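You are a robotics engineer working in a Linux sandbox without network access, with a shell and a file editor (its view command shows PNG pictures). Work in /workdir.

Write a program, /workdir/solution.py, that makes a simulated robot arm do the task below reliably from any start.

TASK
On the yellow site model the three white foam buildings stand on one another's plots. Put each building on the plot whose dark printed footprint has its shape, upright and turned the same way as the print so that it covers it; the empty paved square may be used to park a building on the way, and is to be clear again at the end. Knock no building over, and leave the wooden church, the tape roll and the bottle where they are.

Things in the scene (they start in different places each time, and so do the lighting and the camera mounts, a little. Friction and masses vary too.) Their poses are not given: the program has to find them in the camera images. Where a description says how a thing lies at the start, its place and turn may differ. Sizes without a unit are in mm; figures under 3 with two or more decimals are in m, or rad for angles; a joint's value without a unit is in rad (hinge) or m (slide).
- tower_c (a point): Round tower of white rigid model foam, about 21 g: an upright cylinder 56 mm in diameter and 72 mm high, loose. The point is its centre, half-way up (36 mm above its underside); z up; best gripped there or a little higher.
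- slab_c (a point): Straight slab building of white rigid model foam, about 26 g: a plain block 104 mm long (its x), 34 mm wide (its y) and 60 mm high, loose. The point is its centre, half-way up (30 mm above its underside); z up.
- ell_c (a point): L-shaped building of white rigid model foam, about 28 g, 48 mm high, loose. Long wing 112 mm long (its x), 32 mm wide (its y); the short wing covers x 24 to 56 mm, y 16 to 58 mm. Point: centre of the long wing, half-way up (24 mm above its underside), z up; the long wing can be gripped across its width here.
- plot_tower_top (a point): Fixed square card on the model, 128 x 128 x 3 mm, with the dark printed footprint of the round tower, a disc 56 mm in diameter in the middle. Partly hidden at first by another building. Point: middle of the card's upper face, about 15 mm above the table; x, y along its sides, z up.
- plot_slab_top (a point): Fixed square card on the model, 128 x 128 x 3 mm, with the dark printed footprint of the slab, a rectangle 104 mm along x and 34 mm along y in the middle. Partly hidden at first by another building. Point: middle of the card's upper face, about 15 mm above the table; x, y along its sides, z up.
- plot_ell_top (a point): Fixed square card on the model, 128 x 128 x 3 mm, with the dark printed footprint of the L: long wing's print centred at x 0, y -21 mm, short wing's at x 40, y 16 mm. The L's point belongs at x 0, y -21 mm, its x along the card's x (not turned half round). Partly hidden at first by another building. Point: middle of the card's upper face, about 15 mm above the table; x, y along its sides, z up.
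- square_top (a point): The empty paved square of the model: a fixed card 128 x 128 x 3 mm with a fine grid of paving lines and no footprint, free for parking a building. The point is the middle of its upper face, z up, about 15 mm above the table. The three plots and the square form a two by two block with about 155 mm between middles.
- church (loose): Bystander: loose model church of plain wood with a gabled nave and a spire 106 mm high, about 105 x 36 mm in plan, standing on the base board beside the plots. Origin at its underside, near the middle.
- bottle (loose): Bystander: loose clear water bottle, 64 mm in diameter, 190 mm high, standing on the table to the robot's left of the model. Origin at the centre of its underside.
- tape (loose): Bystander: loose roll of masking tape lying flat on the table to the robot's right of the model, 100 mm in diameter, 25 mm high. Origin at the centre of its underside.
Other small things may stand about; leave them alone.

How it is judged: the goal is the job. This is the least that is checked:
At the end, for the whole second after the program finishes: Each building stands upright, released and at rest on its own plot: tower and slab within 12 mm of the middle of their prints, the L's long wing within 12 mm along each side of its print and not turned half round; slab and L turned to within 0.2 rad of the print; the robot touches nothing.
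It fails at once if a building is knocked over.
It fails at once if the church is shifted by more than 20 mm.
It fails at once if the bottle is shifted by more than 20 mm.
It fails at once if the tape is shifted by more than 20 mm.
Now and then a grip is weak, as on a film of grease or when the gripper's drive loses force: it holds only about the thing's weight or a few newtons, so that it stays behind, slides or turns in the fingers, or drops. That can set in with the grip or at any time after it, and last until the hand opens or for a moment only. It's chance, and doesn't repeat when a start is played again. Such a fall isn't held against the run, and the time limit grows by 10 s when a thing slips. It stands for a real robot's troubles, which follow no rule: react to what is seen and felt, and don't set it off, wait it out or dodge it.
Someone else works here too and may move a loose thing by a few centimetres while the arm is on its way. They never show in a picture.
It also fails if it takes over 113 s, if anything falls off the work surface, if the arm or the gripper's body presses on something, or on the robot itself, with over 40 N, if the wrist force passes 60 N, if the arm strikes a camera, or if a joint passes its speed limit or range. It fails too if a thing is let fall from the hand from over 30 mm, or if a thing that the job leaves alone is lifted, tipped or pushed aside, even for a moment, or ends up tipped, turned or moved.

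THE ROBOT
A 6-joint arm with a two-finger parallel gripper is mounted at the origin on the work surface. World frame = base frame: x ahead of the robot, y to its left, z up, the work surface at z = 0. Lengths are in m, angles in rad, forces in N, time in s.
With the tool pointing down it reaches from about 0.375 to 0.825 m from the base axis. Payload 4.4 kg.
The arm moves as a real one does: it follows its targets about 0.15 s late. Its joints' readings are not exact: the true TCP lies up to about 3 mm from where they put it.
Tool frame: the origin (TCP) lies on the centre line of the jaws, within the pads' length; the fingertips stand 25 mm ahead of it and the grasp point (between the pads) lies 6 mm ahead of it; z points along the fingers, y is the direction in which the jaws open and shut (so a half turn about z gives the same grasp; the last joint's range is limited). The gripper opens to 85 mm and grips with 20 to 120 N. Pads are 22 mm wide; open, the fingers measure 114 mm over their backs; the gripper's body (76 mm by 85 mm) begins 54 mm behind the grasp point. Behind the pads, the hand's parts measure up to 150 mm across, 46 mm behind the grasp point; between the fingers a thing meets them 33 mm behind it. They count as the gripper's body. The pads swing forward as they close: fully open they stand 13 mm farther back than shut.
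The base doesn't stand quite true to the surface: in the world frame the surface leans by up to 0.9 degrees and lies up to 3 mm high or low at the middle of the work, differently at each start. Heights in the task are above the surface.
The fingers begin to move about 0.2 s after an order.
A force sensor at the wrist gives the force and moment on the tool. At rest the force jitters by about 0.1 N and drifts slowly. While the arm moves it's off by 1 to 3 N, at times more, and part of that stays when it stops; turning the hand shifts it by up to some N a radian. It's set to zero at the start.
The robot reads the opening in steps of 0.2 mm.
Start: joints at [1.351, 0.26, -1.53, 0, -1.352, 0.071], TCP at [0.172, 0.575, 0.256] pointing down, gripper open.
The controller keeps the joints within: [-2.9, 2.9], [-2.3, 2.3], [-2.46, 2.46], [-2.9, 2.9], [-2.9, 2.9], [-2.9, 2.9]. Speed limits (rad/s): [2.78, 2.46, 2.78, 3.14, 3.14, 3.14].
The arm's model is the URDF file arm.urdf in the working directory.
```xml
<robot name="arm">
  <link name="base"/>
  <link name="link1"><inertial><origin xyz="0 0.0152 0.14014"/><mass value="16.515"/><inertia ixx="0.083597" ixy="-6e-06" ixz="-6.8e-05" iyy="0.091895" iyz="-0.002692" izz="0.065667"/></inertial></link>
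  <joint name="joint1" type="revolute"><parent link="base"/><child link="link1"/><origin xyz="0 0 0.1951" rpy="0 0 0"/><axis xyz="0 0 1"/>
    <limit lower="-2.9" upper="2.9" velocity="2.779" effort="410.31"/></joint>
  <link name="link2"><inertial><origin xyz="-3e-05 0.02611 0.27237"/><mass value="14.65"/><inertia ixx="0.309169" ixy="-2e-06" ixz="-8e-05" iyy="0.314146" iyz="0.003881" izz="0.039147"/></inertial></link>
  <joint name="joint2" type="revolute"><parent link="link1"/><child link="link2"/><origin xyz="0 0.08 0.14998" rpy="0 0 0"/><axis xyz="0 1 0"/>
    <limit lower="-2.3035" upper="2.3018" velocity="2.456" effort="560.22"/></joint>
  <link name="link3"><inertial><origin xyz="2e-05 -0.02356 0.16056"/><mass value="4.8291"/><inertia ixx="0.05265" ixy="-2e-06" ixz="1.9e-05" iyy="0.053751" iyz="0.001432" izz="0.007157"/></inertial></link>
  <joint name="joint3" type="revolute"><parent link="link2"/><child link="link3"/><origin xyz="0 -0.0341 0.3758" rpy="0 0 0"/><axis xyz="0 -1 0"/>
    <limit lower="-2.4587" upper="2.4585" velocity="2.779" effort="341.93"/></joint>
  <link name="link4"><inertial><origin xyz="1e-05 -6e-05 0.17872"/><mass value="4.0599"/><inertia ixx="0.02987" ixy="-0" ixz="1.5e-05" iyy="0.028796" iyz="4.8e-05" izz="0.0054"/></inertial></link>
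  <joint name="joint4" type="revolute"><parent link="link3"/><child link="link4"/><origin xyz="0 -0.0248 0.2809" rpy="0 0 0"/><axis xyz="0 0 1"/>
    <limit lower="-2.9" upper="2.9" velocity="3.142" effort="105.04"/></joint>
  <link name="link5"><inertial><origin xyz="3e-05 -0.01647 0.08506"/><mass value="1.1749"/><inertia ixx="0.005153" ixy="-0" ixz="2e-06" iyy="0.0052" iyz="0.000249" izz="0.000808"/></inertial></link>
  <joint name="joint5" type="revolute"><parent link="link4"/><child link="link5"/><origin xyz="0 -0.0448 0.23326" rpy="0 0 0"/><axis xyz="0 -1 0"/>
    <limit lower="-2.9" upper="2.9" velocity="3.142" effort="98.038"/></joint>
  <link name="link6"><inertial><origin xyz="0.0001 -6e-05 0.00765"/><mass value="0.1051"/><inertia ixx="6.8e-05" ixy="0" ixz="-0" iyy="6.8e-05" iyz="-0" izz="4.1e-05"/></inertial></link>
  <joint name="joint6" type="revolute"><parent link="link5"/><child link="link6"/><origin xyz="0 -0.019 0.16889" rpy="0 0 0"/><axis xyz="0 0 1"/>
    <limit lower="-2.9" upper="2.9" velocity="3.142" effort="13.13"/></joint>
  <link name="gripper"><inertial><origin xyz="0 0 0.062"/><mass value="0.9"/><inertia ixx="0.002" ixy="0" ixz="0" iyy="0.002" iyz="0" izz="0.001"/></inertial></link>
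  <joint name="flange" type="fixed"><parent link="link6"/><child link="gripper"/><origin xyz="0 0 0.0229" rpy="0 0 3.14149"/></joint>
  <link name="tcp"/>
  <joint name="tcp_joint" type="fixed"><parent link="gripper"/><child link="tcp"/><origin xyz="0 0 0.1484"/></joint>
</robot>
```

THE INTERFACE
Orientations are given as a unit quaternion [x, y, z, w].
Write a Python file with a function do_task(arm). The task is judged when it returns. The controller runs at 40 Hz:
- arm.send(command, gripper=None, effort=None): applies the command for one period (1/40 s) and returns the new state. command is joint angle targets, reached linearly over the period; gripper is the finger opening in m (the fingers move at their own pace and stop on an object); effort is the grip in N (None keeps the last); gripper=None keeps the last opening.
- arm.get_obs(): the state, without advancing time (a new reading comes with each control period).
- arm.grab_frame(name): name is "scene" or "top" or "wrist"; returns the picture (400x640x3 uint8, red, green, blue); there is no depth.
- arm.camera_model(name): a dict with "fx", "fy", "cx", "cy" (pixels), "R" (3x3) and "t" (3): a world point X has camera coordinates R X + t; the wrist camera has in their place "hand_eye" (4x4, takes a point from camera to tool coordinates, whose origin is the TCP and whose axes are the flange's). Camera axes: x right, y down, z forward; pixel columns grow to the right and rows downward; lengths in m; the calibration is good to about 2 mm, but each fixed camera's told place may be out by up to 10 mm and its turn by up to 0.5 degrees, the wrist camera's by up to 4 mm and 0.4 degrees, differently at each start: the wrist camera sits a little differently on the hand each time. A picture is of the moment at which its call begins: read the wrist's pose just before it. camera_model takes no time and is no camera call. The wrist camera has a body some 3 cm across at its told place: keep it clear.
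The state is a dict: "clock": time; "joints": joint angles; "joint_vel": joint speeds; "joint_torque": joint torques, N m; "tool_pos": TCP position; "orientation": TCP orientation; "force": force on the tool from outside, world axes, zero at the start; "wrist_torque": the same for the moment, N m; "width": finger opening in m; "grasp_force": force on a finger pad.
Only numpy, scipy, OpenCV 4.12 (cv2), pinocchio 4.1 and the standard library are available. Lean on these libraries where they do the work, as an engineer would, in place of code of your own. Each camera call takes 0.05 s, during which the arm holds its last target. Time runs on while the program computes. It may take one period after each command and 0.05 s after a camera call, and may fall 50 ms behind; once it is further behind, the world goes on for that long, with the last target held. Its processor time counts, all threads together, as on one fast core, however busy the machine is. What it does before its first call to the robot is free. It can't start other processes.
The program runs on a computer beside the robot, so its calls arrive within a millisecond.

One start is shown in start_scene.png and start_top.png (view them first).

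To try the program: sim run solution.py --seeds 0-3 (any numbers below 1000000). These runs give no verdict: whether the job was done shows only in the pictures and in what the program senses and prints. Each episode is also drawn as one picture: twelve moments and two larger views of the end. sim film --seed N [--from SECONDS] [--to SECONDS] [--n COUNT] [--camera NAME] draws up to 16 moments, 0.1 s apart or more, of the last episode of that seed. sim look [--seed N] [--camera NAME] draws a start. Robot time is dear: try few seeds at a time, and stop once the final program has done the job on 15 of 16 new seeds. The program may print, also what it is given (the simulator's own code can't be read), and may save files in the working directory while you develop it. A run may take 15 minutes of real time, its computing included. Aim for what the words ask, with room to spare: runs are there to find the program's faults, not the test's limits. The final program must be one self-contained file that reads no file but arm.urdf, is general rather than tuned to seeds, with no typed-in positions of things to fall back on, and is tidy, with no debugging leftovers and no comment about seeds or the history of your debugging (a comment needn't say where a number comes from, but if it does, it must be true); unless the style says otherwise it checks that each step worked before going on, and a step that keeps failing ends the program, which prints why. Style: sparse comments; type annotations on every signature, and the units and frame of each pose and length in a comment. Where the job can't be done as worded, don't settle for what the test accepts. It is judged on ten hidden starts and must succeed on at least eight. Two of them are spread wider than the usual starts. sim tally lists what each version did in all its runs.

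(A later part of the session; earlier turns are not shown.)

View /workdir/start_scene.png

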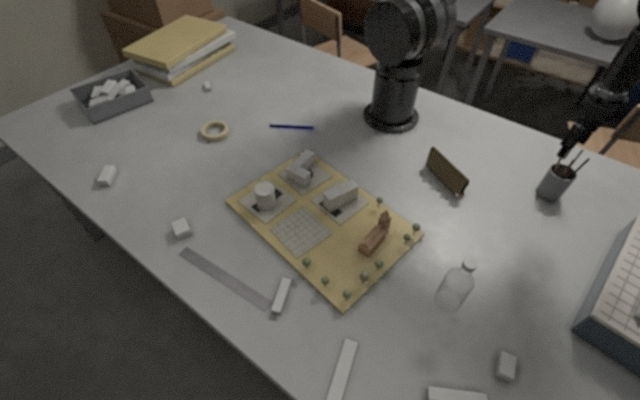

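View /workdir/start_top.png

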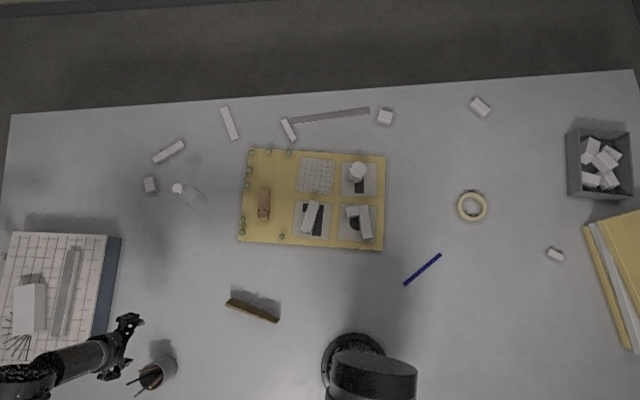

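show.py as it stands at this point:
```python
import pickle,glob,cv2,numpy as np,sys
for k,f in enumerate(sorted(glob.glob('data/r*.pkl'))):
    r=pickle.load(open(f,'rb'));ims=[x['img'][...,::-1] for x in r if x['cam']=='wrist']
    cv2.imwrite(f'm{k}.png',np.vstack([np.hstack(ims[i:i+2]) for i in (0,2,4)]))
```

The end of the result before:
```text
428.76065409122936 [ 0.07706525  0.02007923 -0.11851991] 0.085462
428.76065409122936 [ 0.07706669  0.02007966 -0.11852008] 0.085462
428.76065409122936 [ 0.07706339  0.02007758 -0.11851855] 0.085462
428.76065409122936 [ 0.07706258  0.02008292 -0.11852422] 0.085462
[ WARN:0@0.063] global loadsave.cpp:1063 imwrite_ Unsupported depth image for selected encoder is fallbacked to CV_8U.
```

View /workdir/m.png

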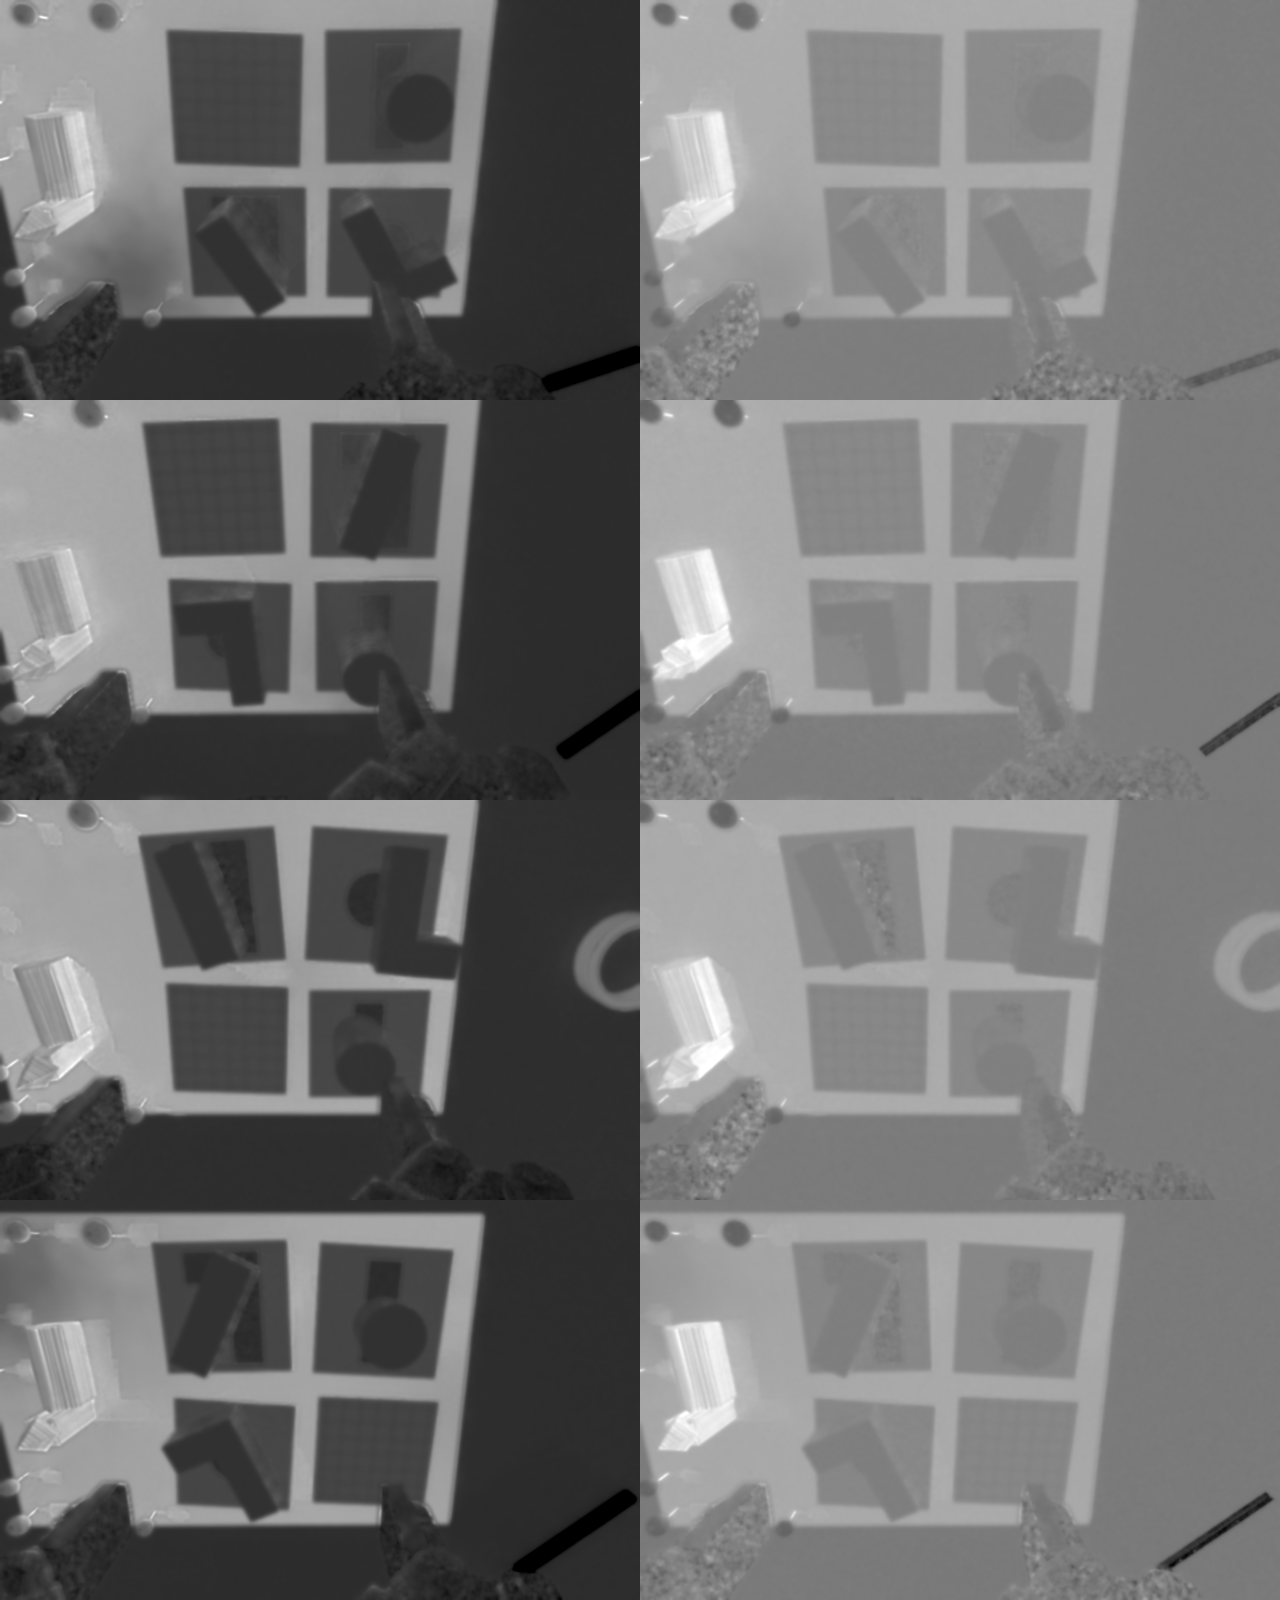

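```bash
cd /workdir; cat > part1.py <<'E'
"""Put the three foam buildings of the site model on their own plots.

Lengths are in m and angles in rad throughout. The site frame has its z = 0 plane on the
cards' upper faces, its origin near the middle of the four cards, and the world's heading.
A "pose" is (x, y, yaw) in the site frame; a "frame" is a 4x4 transform.
"""
from dataclasses import dataclass
from itertools import permutations, product
from typing import Any

import cv2
import numpy as np
import pinocchio as pin
from scipy.optimize import least_squares
from scipy.spatial.transform import Rotation

cv2.setNumThreads(1)
Array = np.ndarray

CARD_SIDE = 0.128  # m
CARD_THICKNESS = 0.003  # m
CARD_PITCH = 0.155  # m between the cards' middles
CARD_HEIGHT = 0.015  # m, upper face above the table
REACH = (0.375, 0.825)  # m from the base axis
MAX_OPENING = 0.085  # m
CELL = 0.002  # m, side of a cell of the plan-view grids


class TaskError(Exception):
    """A step failed for good."""


# ---------------------------------------------------------------- geometry


def wrap(angle: float, period: float = 2 * np.pi) -> float:
    return (angle + period / 2) % period - period / 2


def apply(pose: Array, points: Array) -> Array:
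    """Carry plan points (m) from a pose's own frame to its parent's."""
    c, s = np.cos(pose[2]), np.sin(pose[2])
    return points @ np.array([[c, s], [-s, c]]) + pose[:2]


def lift(points: Array, z: float | Array) -> Array:
    """Plan points (m) at height z (m), same frame."""
    return np.concatenate([points, np.zeros_like(points[..., :1]) + np.reshape(z, (-1, 1))], -1)


def frame(shift: Array, rotvec: Array) -> Array:
    """4x4 transform from a shift (m) and a rotation vector (rad), both in the parent frame."""
    return pin.SE3(pin.exp3(np.array(rotvec, float)), np.array(shift, float)).homogeneous


def rectangle(length: float, width: float) -> Array:
    """Corners (m, about its middle), anticlockwise."""
    return np.array([[1, -1], [1, 1], [-1, 1], [-1, -1]]) * [length / 2, width / 2]


def outline(polygon: Array, step: float) -> tuple[Array, Array]:
    """Points about step (m) apart round an anticlockwise polygon, and their outward normals."""
    points, normals = [], []
    for a, b in zip(polygon, np.roll(polygon, -1, 0)):
        length = np.linalg.norm(b - a)
        count = max(1, round(length / step))
        points.append(a + np.outer((np.arange(count) + 0.5) / count, b - a))
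        normals.append(np.tile([(b - a)[1] / length, (a - b)[0] / length], (count, 1)))
    return np.vstack(points), np.vstack(normals)


@dataclass(frozen=True, eq=False)
class Building:
    name: str
    polygon: Array  # m, footprint in the building's frame, whose origin is where it is gripped
    height: float  # m
    width: float  # m across the grip, along the building's y
    period: float  # rad, least turn that leaves it looking the same; 0 if round
    seat: tuple[float, float]  # m, where its origin belongs in its card's frame

    def turn(self, start: float, end: float) -> float:
        """Least turn (rad) that takes it from one yaw to a look-alike of the other."""
        return wrap(end - start, self.period) if self.period else 0.0

    def yaws(self, step: float) -> Array:
        return np.arange(0, self.period, step) if self.period else np.zeros(1)

    def seated(self, card: Array) -> Array:
        """Its pose (site frame) when it stands centred on a card of that pose."""
        return np.r_[apply(card, np.array(self.seat)), card[2]]


_RIM = np.linspace(0, 2 * np.pi, 48, endpoint=False)
ELL = Building("L", np.array([[-56, -16], [56, -16], [56, 58], [24, 58], [24, 16], [-56, 16]]) / 1e3,
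               0.048, 0.032, 2 * np.pi, (0.0, -0.021))
SLAB = Building("slab", rectangle(0.104, 0.034), 0.060, 0.034, np.pi, (0.0, 0.0))
TOWER = Building("tower", 0.028 * np.c_[np.cos(_RIM), np.sin(_RIM)], 0.072, 0.056, 0.0, (0.0, 0.0))
BUILDINGS = (ELL, TOWER, SLAB)  # searched in this order: the slab resembles the L's long wing
CARD = rectangle(CARD_SIDE, CARD_SIDE)
CARD_MIDDLES = rectangle(CARD_PITCH, CARD_PITCH)  # m, in the frame of the block of four


class Grid:
    """Square plan-view raster; centre and half-side in m, site frame."""

    def __init__(self, centre: Array, half: float, cell: float = CELL) -> None:
        count = int(np.ceil(half / cell))
        self.cell = cell
        self.corner = np.asarray(centre) - count * cell
        ticks = np.arange(2 * count + 1) * cell
        self.points = np.stack(np.meshgrid(ticks, ticks), -1) + self.corner

    def fill(self, polygons: list[Array]) -> Array:
        mask = np.zeros(self.points.shape[:2], np.uint8)
        for polygon in polygons:
            cv2.fillPoly(mask, [np.int32(np.round((polygon - self.corner) / self.cell * 16))], 1, shift=4)
        return mask

    def distance(self, mask: Array) -> Array:
        """Signed distance (m) of each cell from the masked cells."""
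        outside, inside = (cv2.distanceTransform(np.uint8(m), cv2.DIST_L2, 5) for m in (mask == 0, mask > 0))
        return (np.minimum(outside, len(mask)) - inside) * self.cell

    def read(self, image: Array, points: Array) -> Array:
        index = np.clip(np.rint((points - self.corner) / self.cell).astype(int), 0, len(image) - 1)
        return image[index[..., 1], index[..., 0]]


# ---------------------------------------------------------------- pictures


def sample(image: Array, pixels: Array) -> Array:
    """Values of an image at a 2-D array of pixel positions; 0 outside it."""
    return cv2.remap(image, np.float32(pixels), None, cv2.INTER_LINEAR)


class View:
    """A picture in colour channels that shadows hardly change, and its camera."""

    def __init__(self, picture: Array, model: dict[str, Any], camera: Array) -> None:
        red, green, blue = cv2.split(cv2.log(cv2.GaussianBlur(np.float32(picture), (0, 0), 0.9) + 8))
        self.bright = (red + green + blue) / 3
        self.yellow = (red + green) / 2 - blue
        self.red = red - green
        self.white = self.bright - 2 * self.yellow
        self.clear = np.ones_like(red)
        self.focal = np.array([model["fx"], model["fy"]])
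        self.centre = np.array([model["cx"], model["cy"]])
        self.camera = camera  # frame: camera to site

    def project(self, points: Array, camera: Array | None = None) -> Array:
        """Pixels of points (m) given in the frame that the camera is given in (default: site)."""
        camera = self.camera if camera is None else camera
        local = (points - camera[:3, 3]) @ camera[:3, :3]
        return local[..., :2] / np.maximum(local[..., 2:], 1e-3) * self.focal + self.centre

    def hide(self, points: Array, camera: Array | None = None) -> Array:
        """Mask that is 0 where the convex hull of the points (m, as for project) is seen."""
        mask = np.ones_like(self.clear)
        return cv2.fillConvexPoly(mask, cv2.convexHull(np.int32(self.project(points, camera))), 0)

    def hide_fingers(self, hand_eye: Array, width: float) -> None:
        """Mark the fingers as not clear; hand_eye: camera to tool frame; width: opening (m)."""
        tip = 0.028 - 0.013 * (width / MAX_OPENING) ** 2
        for side in (-1, 1):
            pad = product((-0.014, 0.014), side * (width / 2 + np.array([-0.002, 0.018])), (-0.03, tip))
            links = product((-0.022, 0.022), side * (width / 2 + np.array([-0.004, 0.035])), (-0.05, tip - 0.04))
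            for box in (pad, links):
                self.clear *= self.hide(np.array(list(box)), hand_eye)

    def plan(self, image: Array, grid: Grid, z: float) -> Array:
        """An image of this view resampled on a grid at height z (m, site frame)."""
        return sample(image, self.project(lift(grid.points, z)))

    def edges(self, image: Array, points: Array, normals: Array, reach: int, least: float) -> tuple[Array, ...]:
        """Seek, from inside outwards and within reach (px) of each outline point (m, site frame),
        the first clear fall of the image. Gives its pixel, the normal in the picture, whether the
        point is in sight and whether a fall of at least `least` per pixel was found."""
        pixels = self.project(points)
        tangent = self.project(points + 1e-4 * lift(normals[:, ::-1] * [-1, 1], 0.0)) - pixels
        across = tangent[:, ::-1] * [-1, 1] / np.linalg.norm(tangent, axis=1, keepdims=True)
        outward = self.project(points + 1e-4 * lift(normals, 0.0)) - pixels
        across *= np.sign(np.sum(across * outward, 1, keepdims=True))
        probes = pixels[:, None] + np.arange(-reach - 2, reach + 3)[:, None] * across[:, None]
        along = across[:, None, ::-1] * [-1, 1]
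        profile = sum(sample(image, probes + k * along) for k in (-1.5, 0, 1.5)) / 3
        in_sight = sample(self.clear, probes).min(1) > 0.99
        fall = (profile[:, :-2] - profile[:, 2:]) / 2
        before, middle, after = fall[:, :-2], fall[:, 1:-1], fall[:, 2:]
        peaks = (middle >= before) & (middle > after) & (middle > np.maximum(least, 0.25 * middle.max(1))[:, None])
        first = peaks.argmax(1)
        a, b, c = (f[np.arange(len(first)), first] for f in (before, middle, after))
        offset = first - reach + np.clip(0.5 * (c - a) / np.maximum(2 * b - a - c, 1e-9), -1, 1)
        return pixels + offset[:, None] * across, across, in_sight, in_sight & peaks.any(1)


def search(layers: list[tuple[Array, Array]], grid: Grid, polygons: list[Array], yaws: Array,
           contrast: float, allowed: Array) -> tuple[Array, float]:
    """Pose (site frame) at which the polygons best fit plain light patches in the (image, clear)
    plan views, among the allowed cells, and its score (1 at best)."""
    features = np.zeros((*allowed.shape, 3), np.float32)
    for image, clear in layers:
        slope = np.dstack([cv2.Sobel(image, cv2.CV_32F, dx, 1 - dx, scale=1 / 8) for dx in (1, 0)])
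        slope *= cv2.erode(np.uint8(clear > 0.99), None)[..., None]
        slope /= np.linalg.norm(slope, axis=2, keepdims=True) + contrast
        features += np.dstack([slope, np.sum(slope**2, 2)]) / len(layers)
    stencil = Grid(np.zeros(2), max(np.linalg.norm(p, axis=1).max() for p in polygons) + grid.cell, grid.cell)
    points, normals = (np.vstack(parts) for parts in zip(*(outline(p, grid.cell / 2) for p in polygons)))
    pad = len(stencil.points) // 2
    x, y, w, h = cv2.boundingRect(np.uint8(allowed))
    window = np.pad(features, ((pad, pad), (pad, pad), (0, 0)))[y:y + h + 2 * pad, x:x + w + 2 * pad]
    best = (np.zeros(3), -np.inf)
    for yaw in yaws if w else ():
        turn = np.array([0, 0, yaw])
        kernel = np.zeros((2 * pad + 1, 2 * pad + 1, 3), np.float32)
        column, row = np.rint(apply(turn, points) / grid.cell + pad).astype(int).T
        np.add.at(kernel[..., :2], (row, column), -apply(turn, normals) / len(points))
        inner = cv2.erode(stencil.fill([apply(turn, p) for p in polygons]), None, iterations=3)
        kernel[..., 2] = -0.5 * inner / inner.sum()
        scores = cv2.matchTemplate(window, kernel, cv2.TM_CCORR)
        _, score, _, (column, row) = cv2.minMaxLoc(scores, np.uint8(allowed[y:y + h, x:x + w]))
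        if score > best[1]:
            best = (np.r_[grid.points[y + row, x + column], yaw], score)
    return best


def find_block(view: View) -> Array:
    """Rough pose of the block of four cards, in the frame that the view's camera is given in."""
    grid = Grid(np.array([np.mean(REACH), 0.0]), 0.65, 0.005)
    radius = np.linalg.norm(grid.points, axis=2)
    allowed = (radius > REACH[0]) & (radius < REACH[1]) & (grid.points[..., 0] > 0)
    layer = (view.plan(-view.yellow, grid, 0.0), view.plan(view.clear, grid, 0.0))
    yaws = np.arange(-np.pi / 4, np.pi / 4, 0.04)
    pose, score = search([layer], grid, [CARD + m for m in CARD_MIDDLES], yaws, 0.03, allowed)
    if score < 0.15:
        raise TaskError("the top camera does not show the four cards")
    return pose


def fit_roof(views: list[View], building: Building, pose: Array) -> tuple[Array, float]:
    """Refine a pose (site frame) on the roof's edges; also the share of them that agree."""
    points, normals = outline(building.polygon, 0.003)
    for reach in (7, 4, 3):
        turned = apply(np.array([0, 0, pose[2]]), normals)
        found = [v.edges(v.white, lift(apply(pose, points), building.height), turned, reach, 0.015) for v in views]
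        start = pose

        def misfit(trial: Array) -> Array:
            roof = lift(apply(trial, points), building.height)
            return np.concatenate([np.sum((v.project(roof) - pixels) * across, 1)[ok]
                                   for v, (pixels, across, _, ok) in zip(views, found)])

        if len(misfit(pose)) < 0.3 * len(points):
            return pose, 0.0
        pose = least_squares(lambda p: np.r_[misfit(p), (p - start) * [100, 100, 3]], pose,
                             loss="cauchy", f_scale=0.8, x_scale=[1, 1, 20], max_nfev=12).x
    return pose, float(np.sum(np.abs(misfit(pose)) < 1.5) / sum(f[2].sum() for f in found))


def find_building(views: list[View], building: Building, others: list[Array], centre: Array,
                  radius: float) -> Array | None:
    """Pose of an upright building within radius (m) of centre and clear of the other footprints
    (m); all in the site frame."""
    grid = Grid(centre, radius + 0.09)
    allowed = np.linalg.norm(grid.points - centre, axis=2) < radius
    allowed &= grid.distance(grid.fill(others)) > building.width / 3
    layers = [(v.plan(v.white, grid, building.height), v.plan(v.clear, grid, building.height)) for v in views]
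    pose, score = search(layers, grid, [building.polygon], building.yaws(0.07), 0.03, allowed)
    pose, share = fit_roof(views, building, pose)
    DBG(building.name, pose, score, share)
    return pose if score > 0.25 and share > 0.6 else None


def find_cards(view: View, block: Array) -> Array:
    """Poses of the four cards near a rough pose of their block; site frame."""
    cards = []
    for middle in apply(block, CARD_MIDDLES):
        grid = Grid(middle, 0.125)
        layer = (view.plan(-view.yellow, grid, 0.0), view.plan(view.clear, grid, 0.0))
        allowed = np.linalg.norm(grid.points - middle, axis=2) < 0.035
        pose, score = search([layer], grid, [CARD], block[2] + np.arange(-0.3, 0.3, 0.03), 0.02, allowed)
        DBG("card", pose, score)
        if score < 0.2:
            raise TaskError("the wrist camera does not show the four cards")
        cards.append(pose)
    return np.array(cards)


def calibrate(views: list[View], tools: list[Array], site: Array, hand_eye: Array,
              cards: Array) -> tuple[Array, Array, Array]:
    """Adjust the site frame (to world), the camera's mount (camera to tool) and the card poses to
    the cards' edges in views taken at the tool frames (to world), and update the views' cameras."""
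    points, normals = outline(CARD, 0.008)
    spread = np.r_[0.004, 0.015, 0.015, [0.002] * 3, [0.004] * 3, [0.05, 0.05, 1.0] * 4]  # m and rad

    def unpack(x: Array) -> tuple[Array, Array, Array]:
        return (site @ frame([0, 0, x[0]], [x[1], x[2], 0]), hand_eye @ frame(x[3:6], x[6:9]),
                cards + x[9:].reshape(4, 3))

    def model(x: Array) -> tuple[list[Array], Array]:
        new_site, mount, poses = unpack(x)
        to_site = np.linalg.inv(new_site)
        return [to_site @ tool @ mount for tool in tools], np.vstack([apply(p, points) for p in poses])

    def misfit(x: Array) -> Array:
        cameras, rim = model(x)
        return np.concatenate([np.sum((v.project(lift(rim, z), camera) - pixels) * across, 1)[ok]
                               for v, camera, (z, pixels, across, _, ok) in zip(views, cameras, found)])

    x = np.zeros(len(spread))
    for reach in (12, 6, 3):
        cameras, rim = model(x)
        turned = np.vstack([apply(np.array([0, 0, p[2]]), normals) for p in unpack(x)[2]])
        found = []
        for view, camera in zip(views, cameras):
            view.camera = camera
            # A side that faces the camera meets the yellow board at its foot.
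            z = -CARD_THICKNESS * (np.sum((camera[:2, 3] - rim) * turned, 1) > 0)
            found.append((z, *view.edges(-view.yellow, lift(rim, z), turned, reach, 0.02)))
        x = least_squares(lambda p: np.r_[misfit(p), 2 * p / spread], x, loss="soft_l1", f_scale=reach / 6,
                          x_scale=spread, max_nfev=10).x
    DBG("calib mm/mrad", x[:9] * 1e3, "med", np.median(np.abs(misfit(x))), "in", np.mean(np.abs(misfit(x)) < 1.5), len(misfit(x)))
    if np.sum(np.abs(misfit(x)) < 1.5) < 0.3 * len(rim) * len(views):
        raise TaskError("the wrist pictures of the cards do not agree")
    for view, camera in zip(views, model(x)[0]):
        view.camera = camera
    return unpack(x)


def print_scores(view: View, cards: Array, poses: dict[Building, Array]) -> Array:
    """How well the uncovered part of each card shows each building's print at each quarter turn,
    as a card x building x turn array; poses in the site frame."""
    clear = view.clear.copy()
    for building, pose in poses.items():
        footprint = apply(pose, building.polygon)
        clear *= view.hide(np.vstack([lift(footprint, 0.0), lift(footprint, building.height)]))
    clear = cv2.erode(clear, None, iterations=2)
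    scores = np.zeros((len(cards), len(BUILDINGS), 4))
    for i, j, quarter in np.ndindex(scores.shape):
        pose = BUILDINGS[j].seated(cards[i] + [0, 0, quarter * np.pi / 2])
        points, normals = outline(BUILDINGS[j].polygon, 0.002)
        pixels = view.project(lift(apply(pose, np.stack([points + 0.003 * normals, points - 0.003 * normals])), 0.0))
        outside, inside = sample(view.bright, pixels)
        votes = np.clip((outside - inside - 0.15) / 0.1, -1, 1)
        scores[i, j, quarter] = votes[sample(clear, pixels).min(0) > 0.99].sum() / len(points)
    return scores


def find_scenery(view: View, grid: Grid, block: Array) -> Array:
    """Mask of the church and the trees, which are redder and greener than the board."""
    z = 0.025  # m, site frame: about half-way up them
    red, yellow, bright, clear = (view.plan(c, grid, z) for c in (view.red, view.yellow, view.bright, view.clear))
    lanes = grid.read(grid.distance(grid.fill([apply(block, CARD + m) for m in CARD_MIDDLES])), grid.points)
    usable = (clear > 0.99) & (lanes > 0) & (bright > 3.7)
    near = usable & (lanes < 0.015)
    board_red, board_yellow = np.median(red[near]), np.median(yellow[near])
    tint = red - board_red * yellow / board_yellow
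    return cv2.morphologyEx(np.uint8(usable & (np.abs(tint) > 0.05)), cv2.MORPH_OPEN, np.ones((3, 3)))


def DBG(*a):
    with np.printoptions(precision=4, suppress=True, linewidth=200): print(*a)
E
cat > t1.py <<'E'
import pickle,glob,time
from part1 import *
def toolf(o): return frame(o['tool_pos'],Rotation.from_quat(o['orientation']).as_rotvec())
for k,f in enumerate(sorted(glob.glob('data/r*.pkl'))):
    r=pickle.load(open(f,'rb'));t=time.process_time()
    def T(s):
        global t; print('   time',s,round(time.process_time()-t,2));t=time.process_time()
    m=r[0]['model'];E=np.eye(4);E[:3,:3]=m['R'];E[:3,3]=m['t']
    site=frame([0,0,CARD_HEIGHT],[0,0,0])
    b=find_block(View(r[0]['img'],m,np.linalg.inv(E@site)));DBG('block',b);T('block')
    site=frame([b[0],b[1],CARD_HEIGHT],[0,0,0]);block=np.array([0,0,b[2]])
    w=[x for x in r if x['cam']=='wrist'];he=w[0]['model']['hand_eye'];tools=[toolf(x['obs']) for x in w]
    views=[View(x['img'],x['model'],np.linalg.inv(site)@T_@he) for x,T_ in zip(w,tools)]
    for v in views:v.hide_fingers(he,.085)
    T('views')
    cards=find_cards(views[0],block);T('cards')
    site,he2,cards=calibrate(views,tools,site,he,cards);DBG(cards);T('calib')
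    poses={}
    for B in BUILDINGS:
        poses[B]=find_building(views[:1],B,[apply(p,o.polygon) for o,p in poses.items()],np.zeros(2),.19)
    T('build')
    for B in BUILDINGS:
        for v in views:
            p,s=fit_roof([v],B,poses[B])
            if s>0:DBG('  ',B.name,(p-poses[B])*1e3,s)
    T('x')
    DBG(print_scores(views[0],cards,poses).reshape(4,-1).round(2));T('prints')
    g=Grid(np.zeros(2),.32);sc=find_scenery(views[0],g,np.r_[cards[:,:2].mean(0),b[2]])
    ims=[]
    for x,v in zip(w,views):
        im=x['img'][...,::-1].copy();im[...,0][v.clear<.5]=200
        for c in cards: cv2.polylines(im,[np.int32(v.project(lift(apply(c,CARD),0.))*16)],True,(0,255,0),1,16,4)
        for B,p in poses.items(): cv2.polylines(im,[np.int32(v.project(lift(apply(p,B.polygon),B.height))*16)],True,(0,0,255),1,16,4)
        for px in v.project(lift(g.points[sc>0],.025)): cv2.circle(im,np.int32(px),1,(255,0,255))
        ims.append(im)
    cv2.imwrite(f'm{k}.png',np.vstack([np.hstack(ims[i:i+2]) for i in (0,2,4)]))
E
OPENBLAS_NUM_THREADS=1 python3 t1.py
```

```text
block [0.48   0.11   0.1746]
   time block 0.29
   time views 0.04
card [ 0.0978 -0.0689  0.1746] 0.7538381218910217
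card [0.0689 0.0818 0.1446] 0.7790395021438599
card [-0.0818  0.0509  0.1746] 0.6473380923271179
card [-0.0549 -0.0998  0.1746] 0.5525017976760864
   time cards 0.18
calib mm/mrad [ 2.1953 -0.422  10.3259  3.4762 -1.8511  0.1612  0.5574  1.9788  1.4451] med 0.19142194135296778 in 0.9929006085192698 986
[[ 0.1006 -0.0723  0.1873]
 [ 0.0715  0.0774  0.1432]
 [-0.0773  0.0472  0.1736]
 [-0.0517 -0.1031  0.1669]]
   time calib 0.09
L [ 0.1421 -0.0547  1.7568] 0.49302300810813904 0.592
Traceback (most recent call last):
  File "/workdir/t1.py", line 20, in <module>
    poses[B]=find_building(views[:1],B,[apply(p,o.polygon) for o,p in poses.items()],np.zeros(2),.19)
                                        ~~~~~^^^^^^^^^^^^^
  File "/workdir/part1.py", line 42, in apply
    c, s = np.cos(pose[2]), np.sin(pose[2])
                  ~~~~^^^
TypeError: 'NoneType' object is not subscriptable
```

```bash
cd /workdir; cat > t2.py <<'E'
import pickle,glob
from part1 import *
ims=[]
for k,f in enumerate(sorted(glob.glob('data/r*.pkl'))):
    r=pickle.load(open(f,'rb'));x=r[2];v=View(x['img'],x['model'],np.eye(4));v.hide_fingers(x['model']['hand_eye'],.085)
    ims.append(np.uint8(np.clip((v.white-3.6)*150,0,255)*(.7+.3*v.clear)))
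cv2.imwrite('m.png',np.vstack([np.hstack(ims[:2]),np.hstack(ims[2:])]))
E
python3 t2.py
```

View /workdir/m.png

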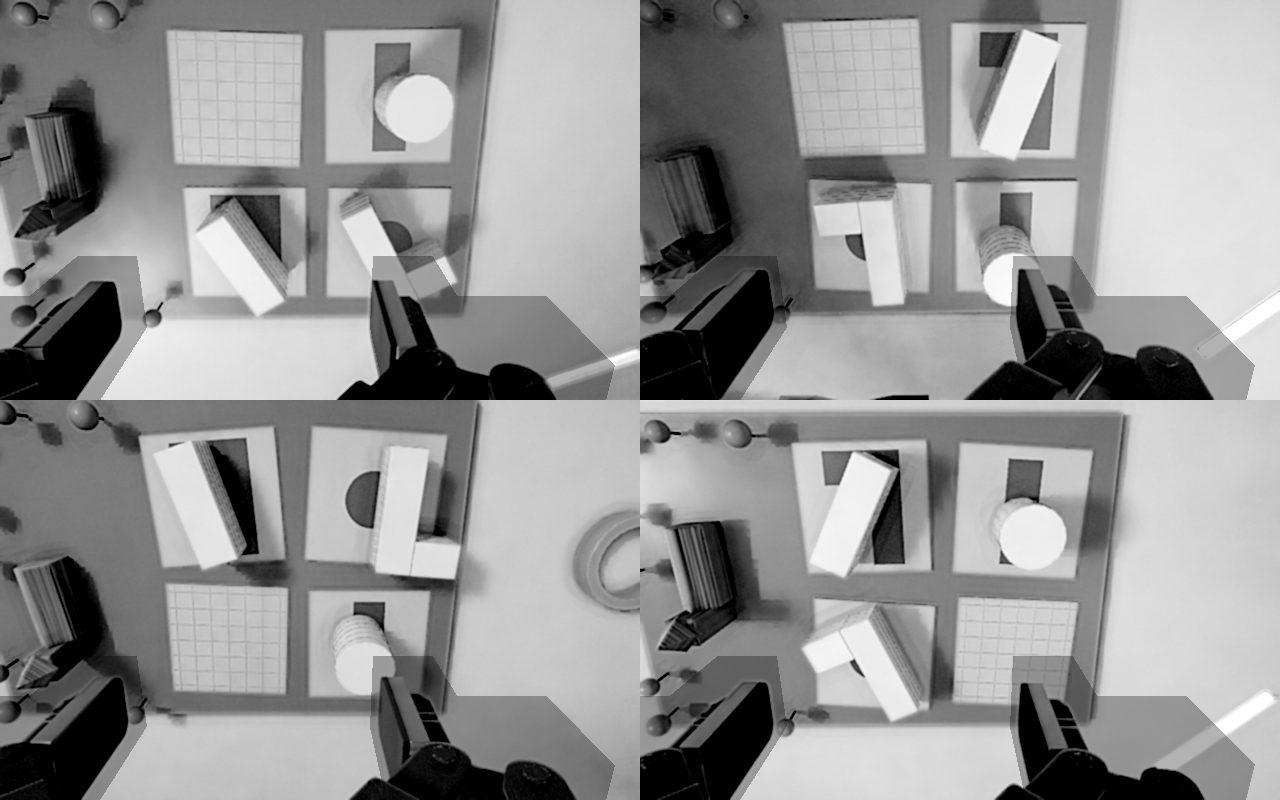

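```bash
cd /workdir; python3 - <<'E'
s=open('part1.py').read()
s=s.replace('''def search(layers: list[tuple[Array, Array]], grid''','''def search(layers: list[tuple[Array, Array, Array | float]], grid''')
s=s.replace('''    """Pose (site frame) at which the polygons best fit plain light patches in the (image, clear)
    plan views, among the allowed cells, and its score (1 at best)."""''','''    """Pose (site frame) among the allowed cells at which the polygons best fit plain light patches
    in the plan views (image, where it is clear, where it is off colour), and its score (1 at best)."""''')
s=s.replace("for image, clear in layers:","for image, clear, off_colour in layers:")
s=s.replace("np.sum(slope**2, 2)])","np.sum(slope**2, 2) + off_colour])")
s=s.replace("view.plan(view.clear, grid, 0.0))","view.plan(view.clear, grid, 0.0), 0.0)")
s=s.replace('''def find_building(views: list[View], building: Building, others: list[Array], centre: Array,
                  radius: float)''','''def card_tint(view: View, cards: Array) -> float:
    """Yellowness of the cards (poses in the site frame); the roofs have less."""
    rim = outline(CARD * 0.92, 0.004)[0]
    pixels = view.project(lift(np.stack([apply(card, rim) for card in cards]), 0.0))
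    return float(np.median(sample(view.yellow, pixels)[sample(view.clear, pixels) > 0.99]))


def find_building(views: list[View], building: Building, cards: Array, others: list[Array], centre: Array,
                  radius: float)''')
s=s.replace('''    layers = [(v.plan(v.white, grid, building.height), v.plan(v.clear, grid, building.height)) for v in views]
''','''    layers = []
    for view in views:
        white, yellow, clear = (view.plan(c, grid, building.height) for c in (view.white, view.yellow, view.clear))
        layers.append((white, clear, clear * np.clip((yellow - card_tint(view, cards)) / 0.04 + 1, 0, 1) * 0.6))
''')
open('part1.py','w').write(s)
s=open('t1.py').read()
s=s.replace("find_building(views[:1],B,","find_building(views[:2],B,cards,")
s=s.replace("DBG('  ',B.name,(p-poses[B])*1e3,s)","DBG('  ',B.name,((p-poses[B])*1e3).round(1),round(s,2),round(card_tint(v,cards),3),sample(v.yellow,v.project(np.r_[p[:2],B.height])[None,None]))")
open('t1.py','w').write(s)
E
OPENBLAS_NUM_THREADS=1 python3 t1.py
```

```text
block [0.48   0.11   0.1746]
   time block 0.28
   time views 0.03
card [ 0.0978 -0.0689  0.1746] 0.7538381218910217
card [0.0689 0.0818 0.1446] 0.7790395021438599
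card [-0.0818  0.0509  0.1746] 0.6473380923271179
card [-0.0549 -0.0998  0.1746] 0.5525017976760864
   time cards 0.19
calib mm/mrad [ 2.1953 -0.422  10.3259  3.4762 -1.8511  0.1612  0.5574  1.9788  1.4451] med 0.19142194135296778 in 0.9929006085192698 986
[[ 0.1006 -0.0723  0.1873]
 [ 0.0715  0.0774  0.1432]
 [-0.0773  0.0472  0.1736]
 [-0.0517 -0.1031  0.1669]]
   time calib 0.1
L [-0.051  -0.0886  3.7973] 0.5907143950462341 0.8835978835978836
tower [ 0.099  -0.0839  0.246 ] 0.5576738119125366 0.9705882352941176
slab [-0.076   0.0446  0.7332] 0.7963069677352905 0.9945652173913043
   time build 0.88
   L [ 0.2 -0.5  0. ] 1.0 0.051 [[-0.0011]]
   L [-0.3  0.4  1. ] 0.87 0.05 [[-0.0024]]
   L [ 0.1 -1.   5. ] 0.99 0.047 [[-0.0008]]
   L [-0.2  0.3  3.7] 0.99 0.053 [[-0.0011]]
   tower [   0.1   -0.1 -298.1] 0.98 0.051 [[0.0016]]
   tower [-0.1  0.4  0.1] 0.9 0.05 [[0.0003]]
   tower [ -0.    0.6 545.6] 1.0 0.052 [[0.]]
   tower [   0.2   -0.8 -563.7] 1.0 0.045 [[-0.0023]]
   slab [ 0.2 -0.3  0.5] 0.99 0.051 [[-0.0023]]
   slab [-0.1  0.2 -1.8] 1.0 0.05 [[-0.0021]]
   slab [ 0.2 -0.2  1.8] 0.97 0.047 [[-0.0036]]
   slab [-0.   0.3  2.6] 0.99 0.053 [[-0.0015]]
   time x 0.09
[[-0.56 -0.74 -0.68 -0.49 -0.26 -0.26 -0.26 -0.26  0.59 -0.38  0.59 -0.38]
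 [-1.   -1.   -1.   -1.   -0.95 -0.95 -0.95 -0.95 -1.   -1.   -1.   -1.  ]
 [ 0.35 -0.45 -0.03 -0.44 -0.04 -0.04 -0.04 -0.04 -0.13 -0.3  -0.13 -0.3 ]
 [-0.16 -0.41 -0.18 -0.38  0.    0.    0.    0.   -0.12 -0.19 -0.12 -0.19]]
   time prints 0.02
block [ 0.52    0.075  -0.1854]
   time block 0.28
   time views 0.03
card [ 0.0739 -0.0845 -0.1854] 0.7632780075073242
card [ 0.1025  0.0699 -0.1554] 0.7848869562149048
card [-0.0519  0.0925 -0.2154] 0.687076210975647
card [-0.0785 -0.0619 -0.1554] 0.5449097156524658
   time cards 0.18
calib mm/mrad [1.0903 1.1884 9.3706 0.7669 0.2247 0.9467 0.6354 1.7204 2.6315] med 0.2512905375035265 in 0.9930209371884346 1003
[[ 0.0731 -0.0856 -0.1869]
 [ 0.1032  0.0682 -0.1477]
 [-0.0511  0.091  -0.2178]
 [-0.079  -0.0633 -0.1692]]
   time calib 0.08
L [-0.0524  0.0716  6.1814] 0.7966105341911316 0.988
tower [-0.0891 -0.0495 -0.1582] 0.6468026638031006 1.0
slab [ 0.0739 -0.0794  2.6231] 0.5613904595375061 0.9603174603174603
   time build 0.83
   L [ 0.  -0.7  0.5] 1.0 0.046 [[-0.0038]]
   L [-0.   0.6  0.1] 1.0 0.047 [[-0.0041]]
   L [  0.1  -0.2 -10.3] 0.83 0.046 [[0.]]
   L [-1.  -1.   3.2] 0.96 0.047 [[-0.0022]]
   L [-0.2  0.6  1.7] 0.92 0.047 [[-0.0035]]
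   tower [  0.3  -0.7 379.3] 1.0 0.046 [[-0.002]]
   tower [  -0.1    0.2 -134.6] 1.0 0.047 [[-0.0036]]
   tower [  -0.2   -0.9 -183.2] 0.98 0.047 [[-0.0024]]
   tower [  -0.1    0.5 -173.5] 1.0 0.047 [[-0.0039]]
   slab [ 0.1 -0.1  1.7] 0.99 0.046 [[-0.0028]]
   slab [-0.5  0.8  6.4] 0.97 0.047 [[0.0837]]
   slab [ 0.2  0.3 -0.7] 0.94 0.046 [[-0.0029]]
   slab [ 0.1 -0.9  4.9] 0.99 0.047 [[-0.0034]]
   time x 0.1
[[ 0.49 -0.46  0.2  -0.52  0.    0.    0.    0.   -0.08 -0.43 -0.08 -0.43]
 [-1.   -1.   -1.   -1.   -0.96 -0.96 -0.96 -0.96 -1.   -1.   -1.   -1.  ]
 [-0.05 -0.3  -0.06 -0.39  0.    0.    0.    0.    0.   -0.21  0.   -0.21]
 [-0.55 -0.7  -0.26 -0.51 -0.23 -0.23 -0.23 -0.23  0.4  -0.46  0.4  -0.46]]
   time prints 0.02
block [ 0.515  -0.06    0.0546]
   time block 0.26
   time views 0.02
card [ 0.0816 -0.0672 -0.0054] 0.6432368755340576
card [0.0752 0.0896 0.1146] 0.7517995238304138
card [-0.0756  0.0792 -0.0054] 0.7816911339759827
card [-0.0752 -0.0716  0.0246] 0.5906795263290405
   time cards 0.18
calib mm/mrad [  0.3214   4.2928 -16.4637   0.259   -0.2583   0.0031  -0.0952   3.8679   0.559 ] med 0.16408175009399806 in 0.9938775510204082 980
[[ 0.0811 -0.0684 -0.0196]
 [ 0.0745  0.0874  0.1073]
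 [-0.0767  0.0778  0.0015]
 [-0.0766 -0.0751  0.0382]]
   time calib 0.1
L [ 0.0745 -0.0869  3.1012] 0.6178501844406128 0.995049504950495
tower [-0.0676 -0.0629 -0.0317] 0.6482287049293518 0.9375
slab [0.0738 0.0903 0.3557] 0.8314295411109924 0.967391304347826
   time build 0.84
   L [ 0.2 -0.1  2. ] 0.99 0.051 [[0.0007]]
   L [-0.2  0.1 -0.4] 1.0 0.051 [[0.0006]]
   L [ 0.7  0.5 -2.5] 1.0 0.05 [[0.0003]]
   L [ 1.1 -0.9  2.9] 0.97 0.051 [[0.0006]]
   tower [  0.5  -0.3 103.4] 0.94 0.051 [[0.0006]]
   tower [-0.4  0.2  0.4] 0.96 0.051 [[0.0007]]
   tower [   0.2   -1.4 -464.8] 0.92 0.049 [[0.0009]]
   tower [ -0.    0.  129.1] 0.96 0.051 [[0.0013]]
   slab [ 0.4 -0.2 -0.7] 1.0 0.051 [[0.0005]]
   slab [-0.4  0.5 -0. ] 0.99 0.051 [[0.0007]]
   slab [0.8 0.3 2.5] 0.99 0.05 [[0.0007]]
   time x 0.08
[[-0.3  -0.61 -0.7  -0.38  0.49  0.49  0.49  0.49 -0.39 -0.4  -0.39 -0.4 ]
 [ 0.42 -0.49  0.05 -0.57 -0.13 -0.13 -0.13 -0.13  0.02 -0.41  0.02 -0.41]
 [-1.   -1.   -1.   -1.   -0.97 -0.97 -0.97 -0.97 -1.   -1.   -1.   -1.  ]
 [-0.37 -0.6  -0.21 -0.42  0.02  0.02  0.02  0.02  0.25 -0.32  0.25 -0.32]]
   time prints 0.02
block [ 0.545   0.025  -0.1854]
   time block 0.28
   time views 0.01
card [ 0.0519 -0.0885 -0.2154] 0.776446521282196
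card [ 0.0805  0.0639 -0.1554] 0.7510055899620056
card [-0.0779  0.0905 -0.2454] 0.6604270339012146
card [-0.1005 -0.0619 -0.2154] 0.579450249671936
   time cards 0.19
calib mm/mrad [-0.5597 12.4335 -5.8829 -0.0203 -3.8163 -0.1229 -1.9656 -0.1961 -3.9139] med 0.22190172871692976 in 0.992849846782431 979
[[ 0.054  -0.0883 -0.2177]
 [ 0.0832  0.0645 -0.1402]
 [-0.0757  0.0904 -0.2346]
 [-0.0979 -0.063  -0.2125]]
   time calib 0.09
L [-0.0718  0.0754  0.2576] 0.7963060140609741 1.0
tower [ 0.0425 -0.0863  0.0003] 0.6453200578689575 0.9871794871794872
slab [0.0831 0.0669 2.5267] 0.8503438234329224 0.9510869565217391
   time build 0.91
   L [ 0.2 -0.4 -1.7] 1.0 0.048 [[-0.0018]]
   L [-0.1  0.3  1.2] 1.0 0.048 [[-0.0029]]
   L [ 0.1 -0.5 12.1] 1.0 0.046 [[-0.0029]]
   L [ 0.1  0.  -1.1] 0.97 0.047 [[-0.0032]]
   tower [   0.2   -0.1 -239.5] 1.0 0.048 [[-0.0036]]
   tower [-0.5  0.1  0. ] 0.97 0.048 [[-0.0011]]
   tower [   0.1    0.5 -145.7] 0.94 0.047 [[-0.0034]]
   tower [   0.    -0.6 -174. ] 0.98 0.046 [[-0.0031]]
   slab [ 0.5 -0.5 -1.1] 1.0 0.048 [[-0.0022]]
   slab [-0.2  0.4  1.9] 1.0 0.048 [[-0.0031]]
   slab [ 0.6  0.2 -2.9] 0.96 0.047 [[-0.001]]
   slab [ 0.3 -0.6 -3.5] 1.0 0.046 [[0.]]
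   time x 0.09
[[-0.52 -0.71 -0.56 -0.59 -0.12 -0.12 -0.12 -0.12  0.41 -0.39  0.41 -0.39]
 [ 0.63 -0.46  0.25 -0.45 -0.13 -0.13 -0.13 -0.13 -0.02 -0.53 -0.02 -0.53]
 [-0.18 -0.19 -0.06 -0.22  0.    0.    0.    0.   -0.01 -0.18 -0.01 -0.18]
 [-0.6  -0.89 -0.63 -0.64 -0.7  -0.7  -0.7  -0.7  -0.74 -0.72 -0.74 -0.72]]
   time prints 0.02
```

View /workdir/m0.png

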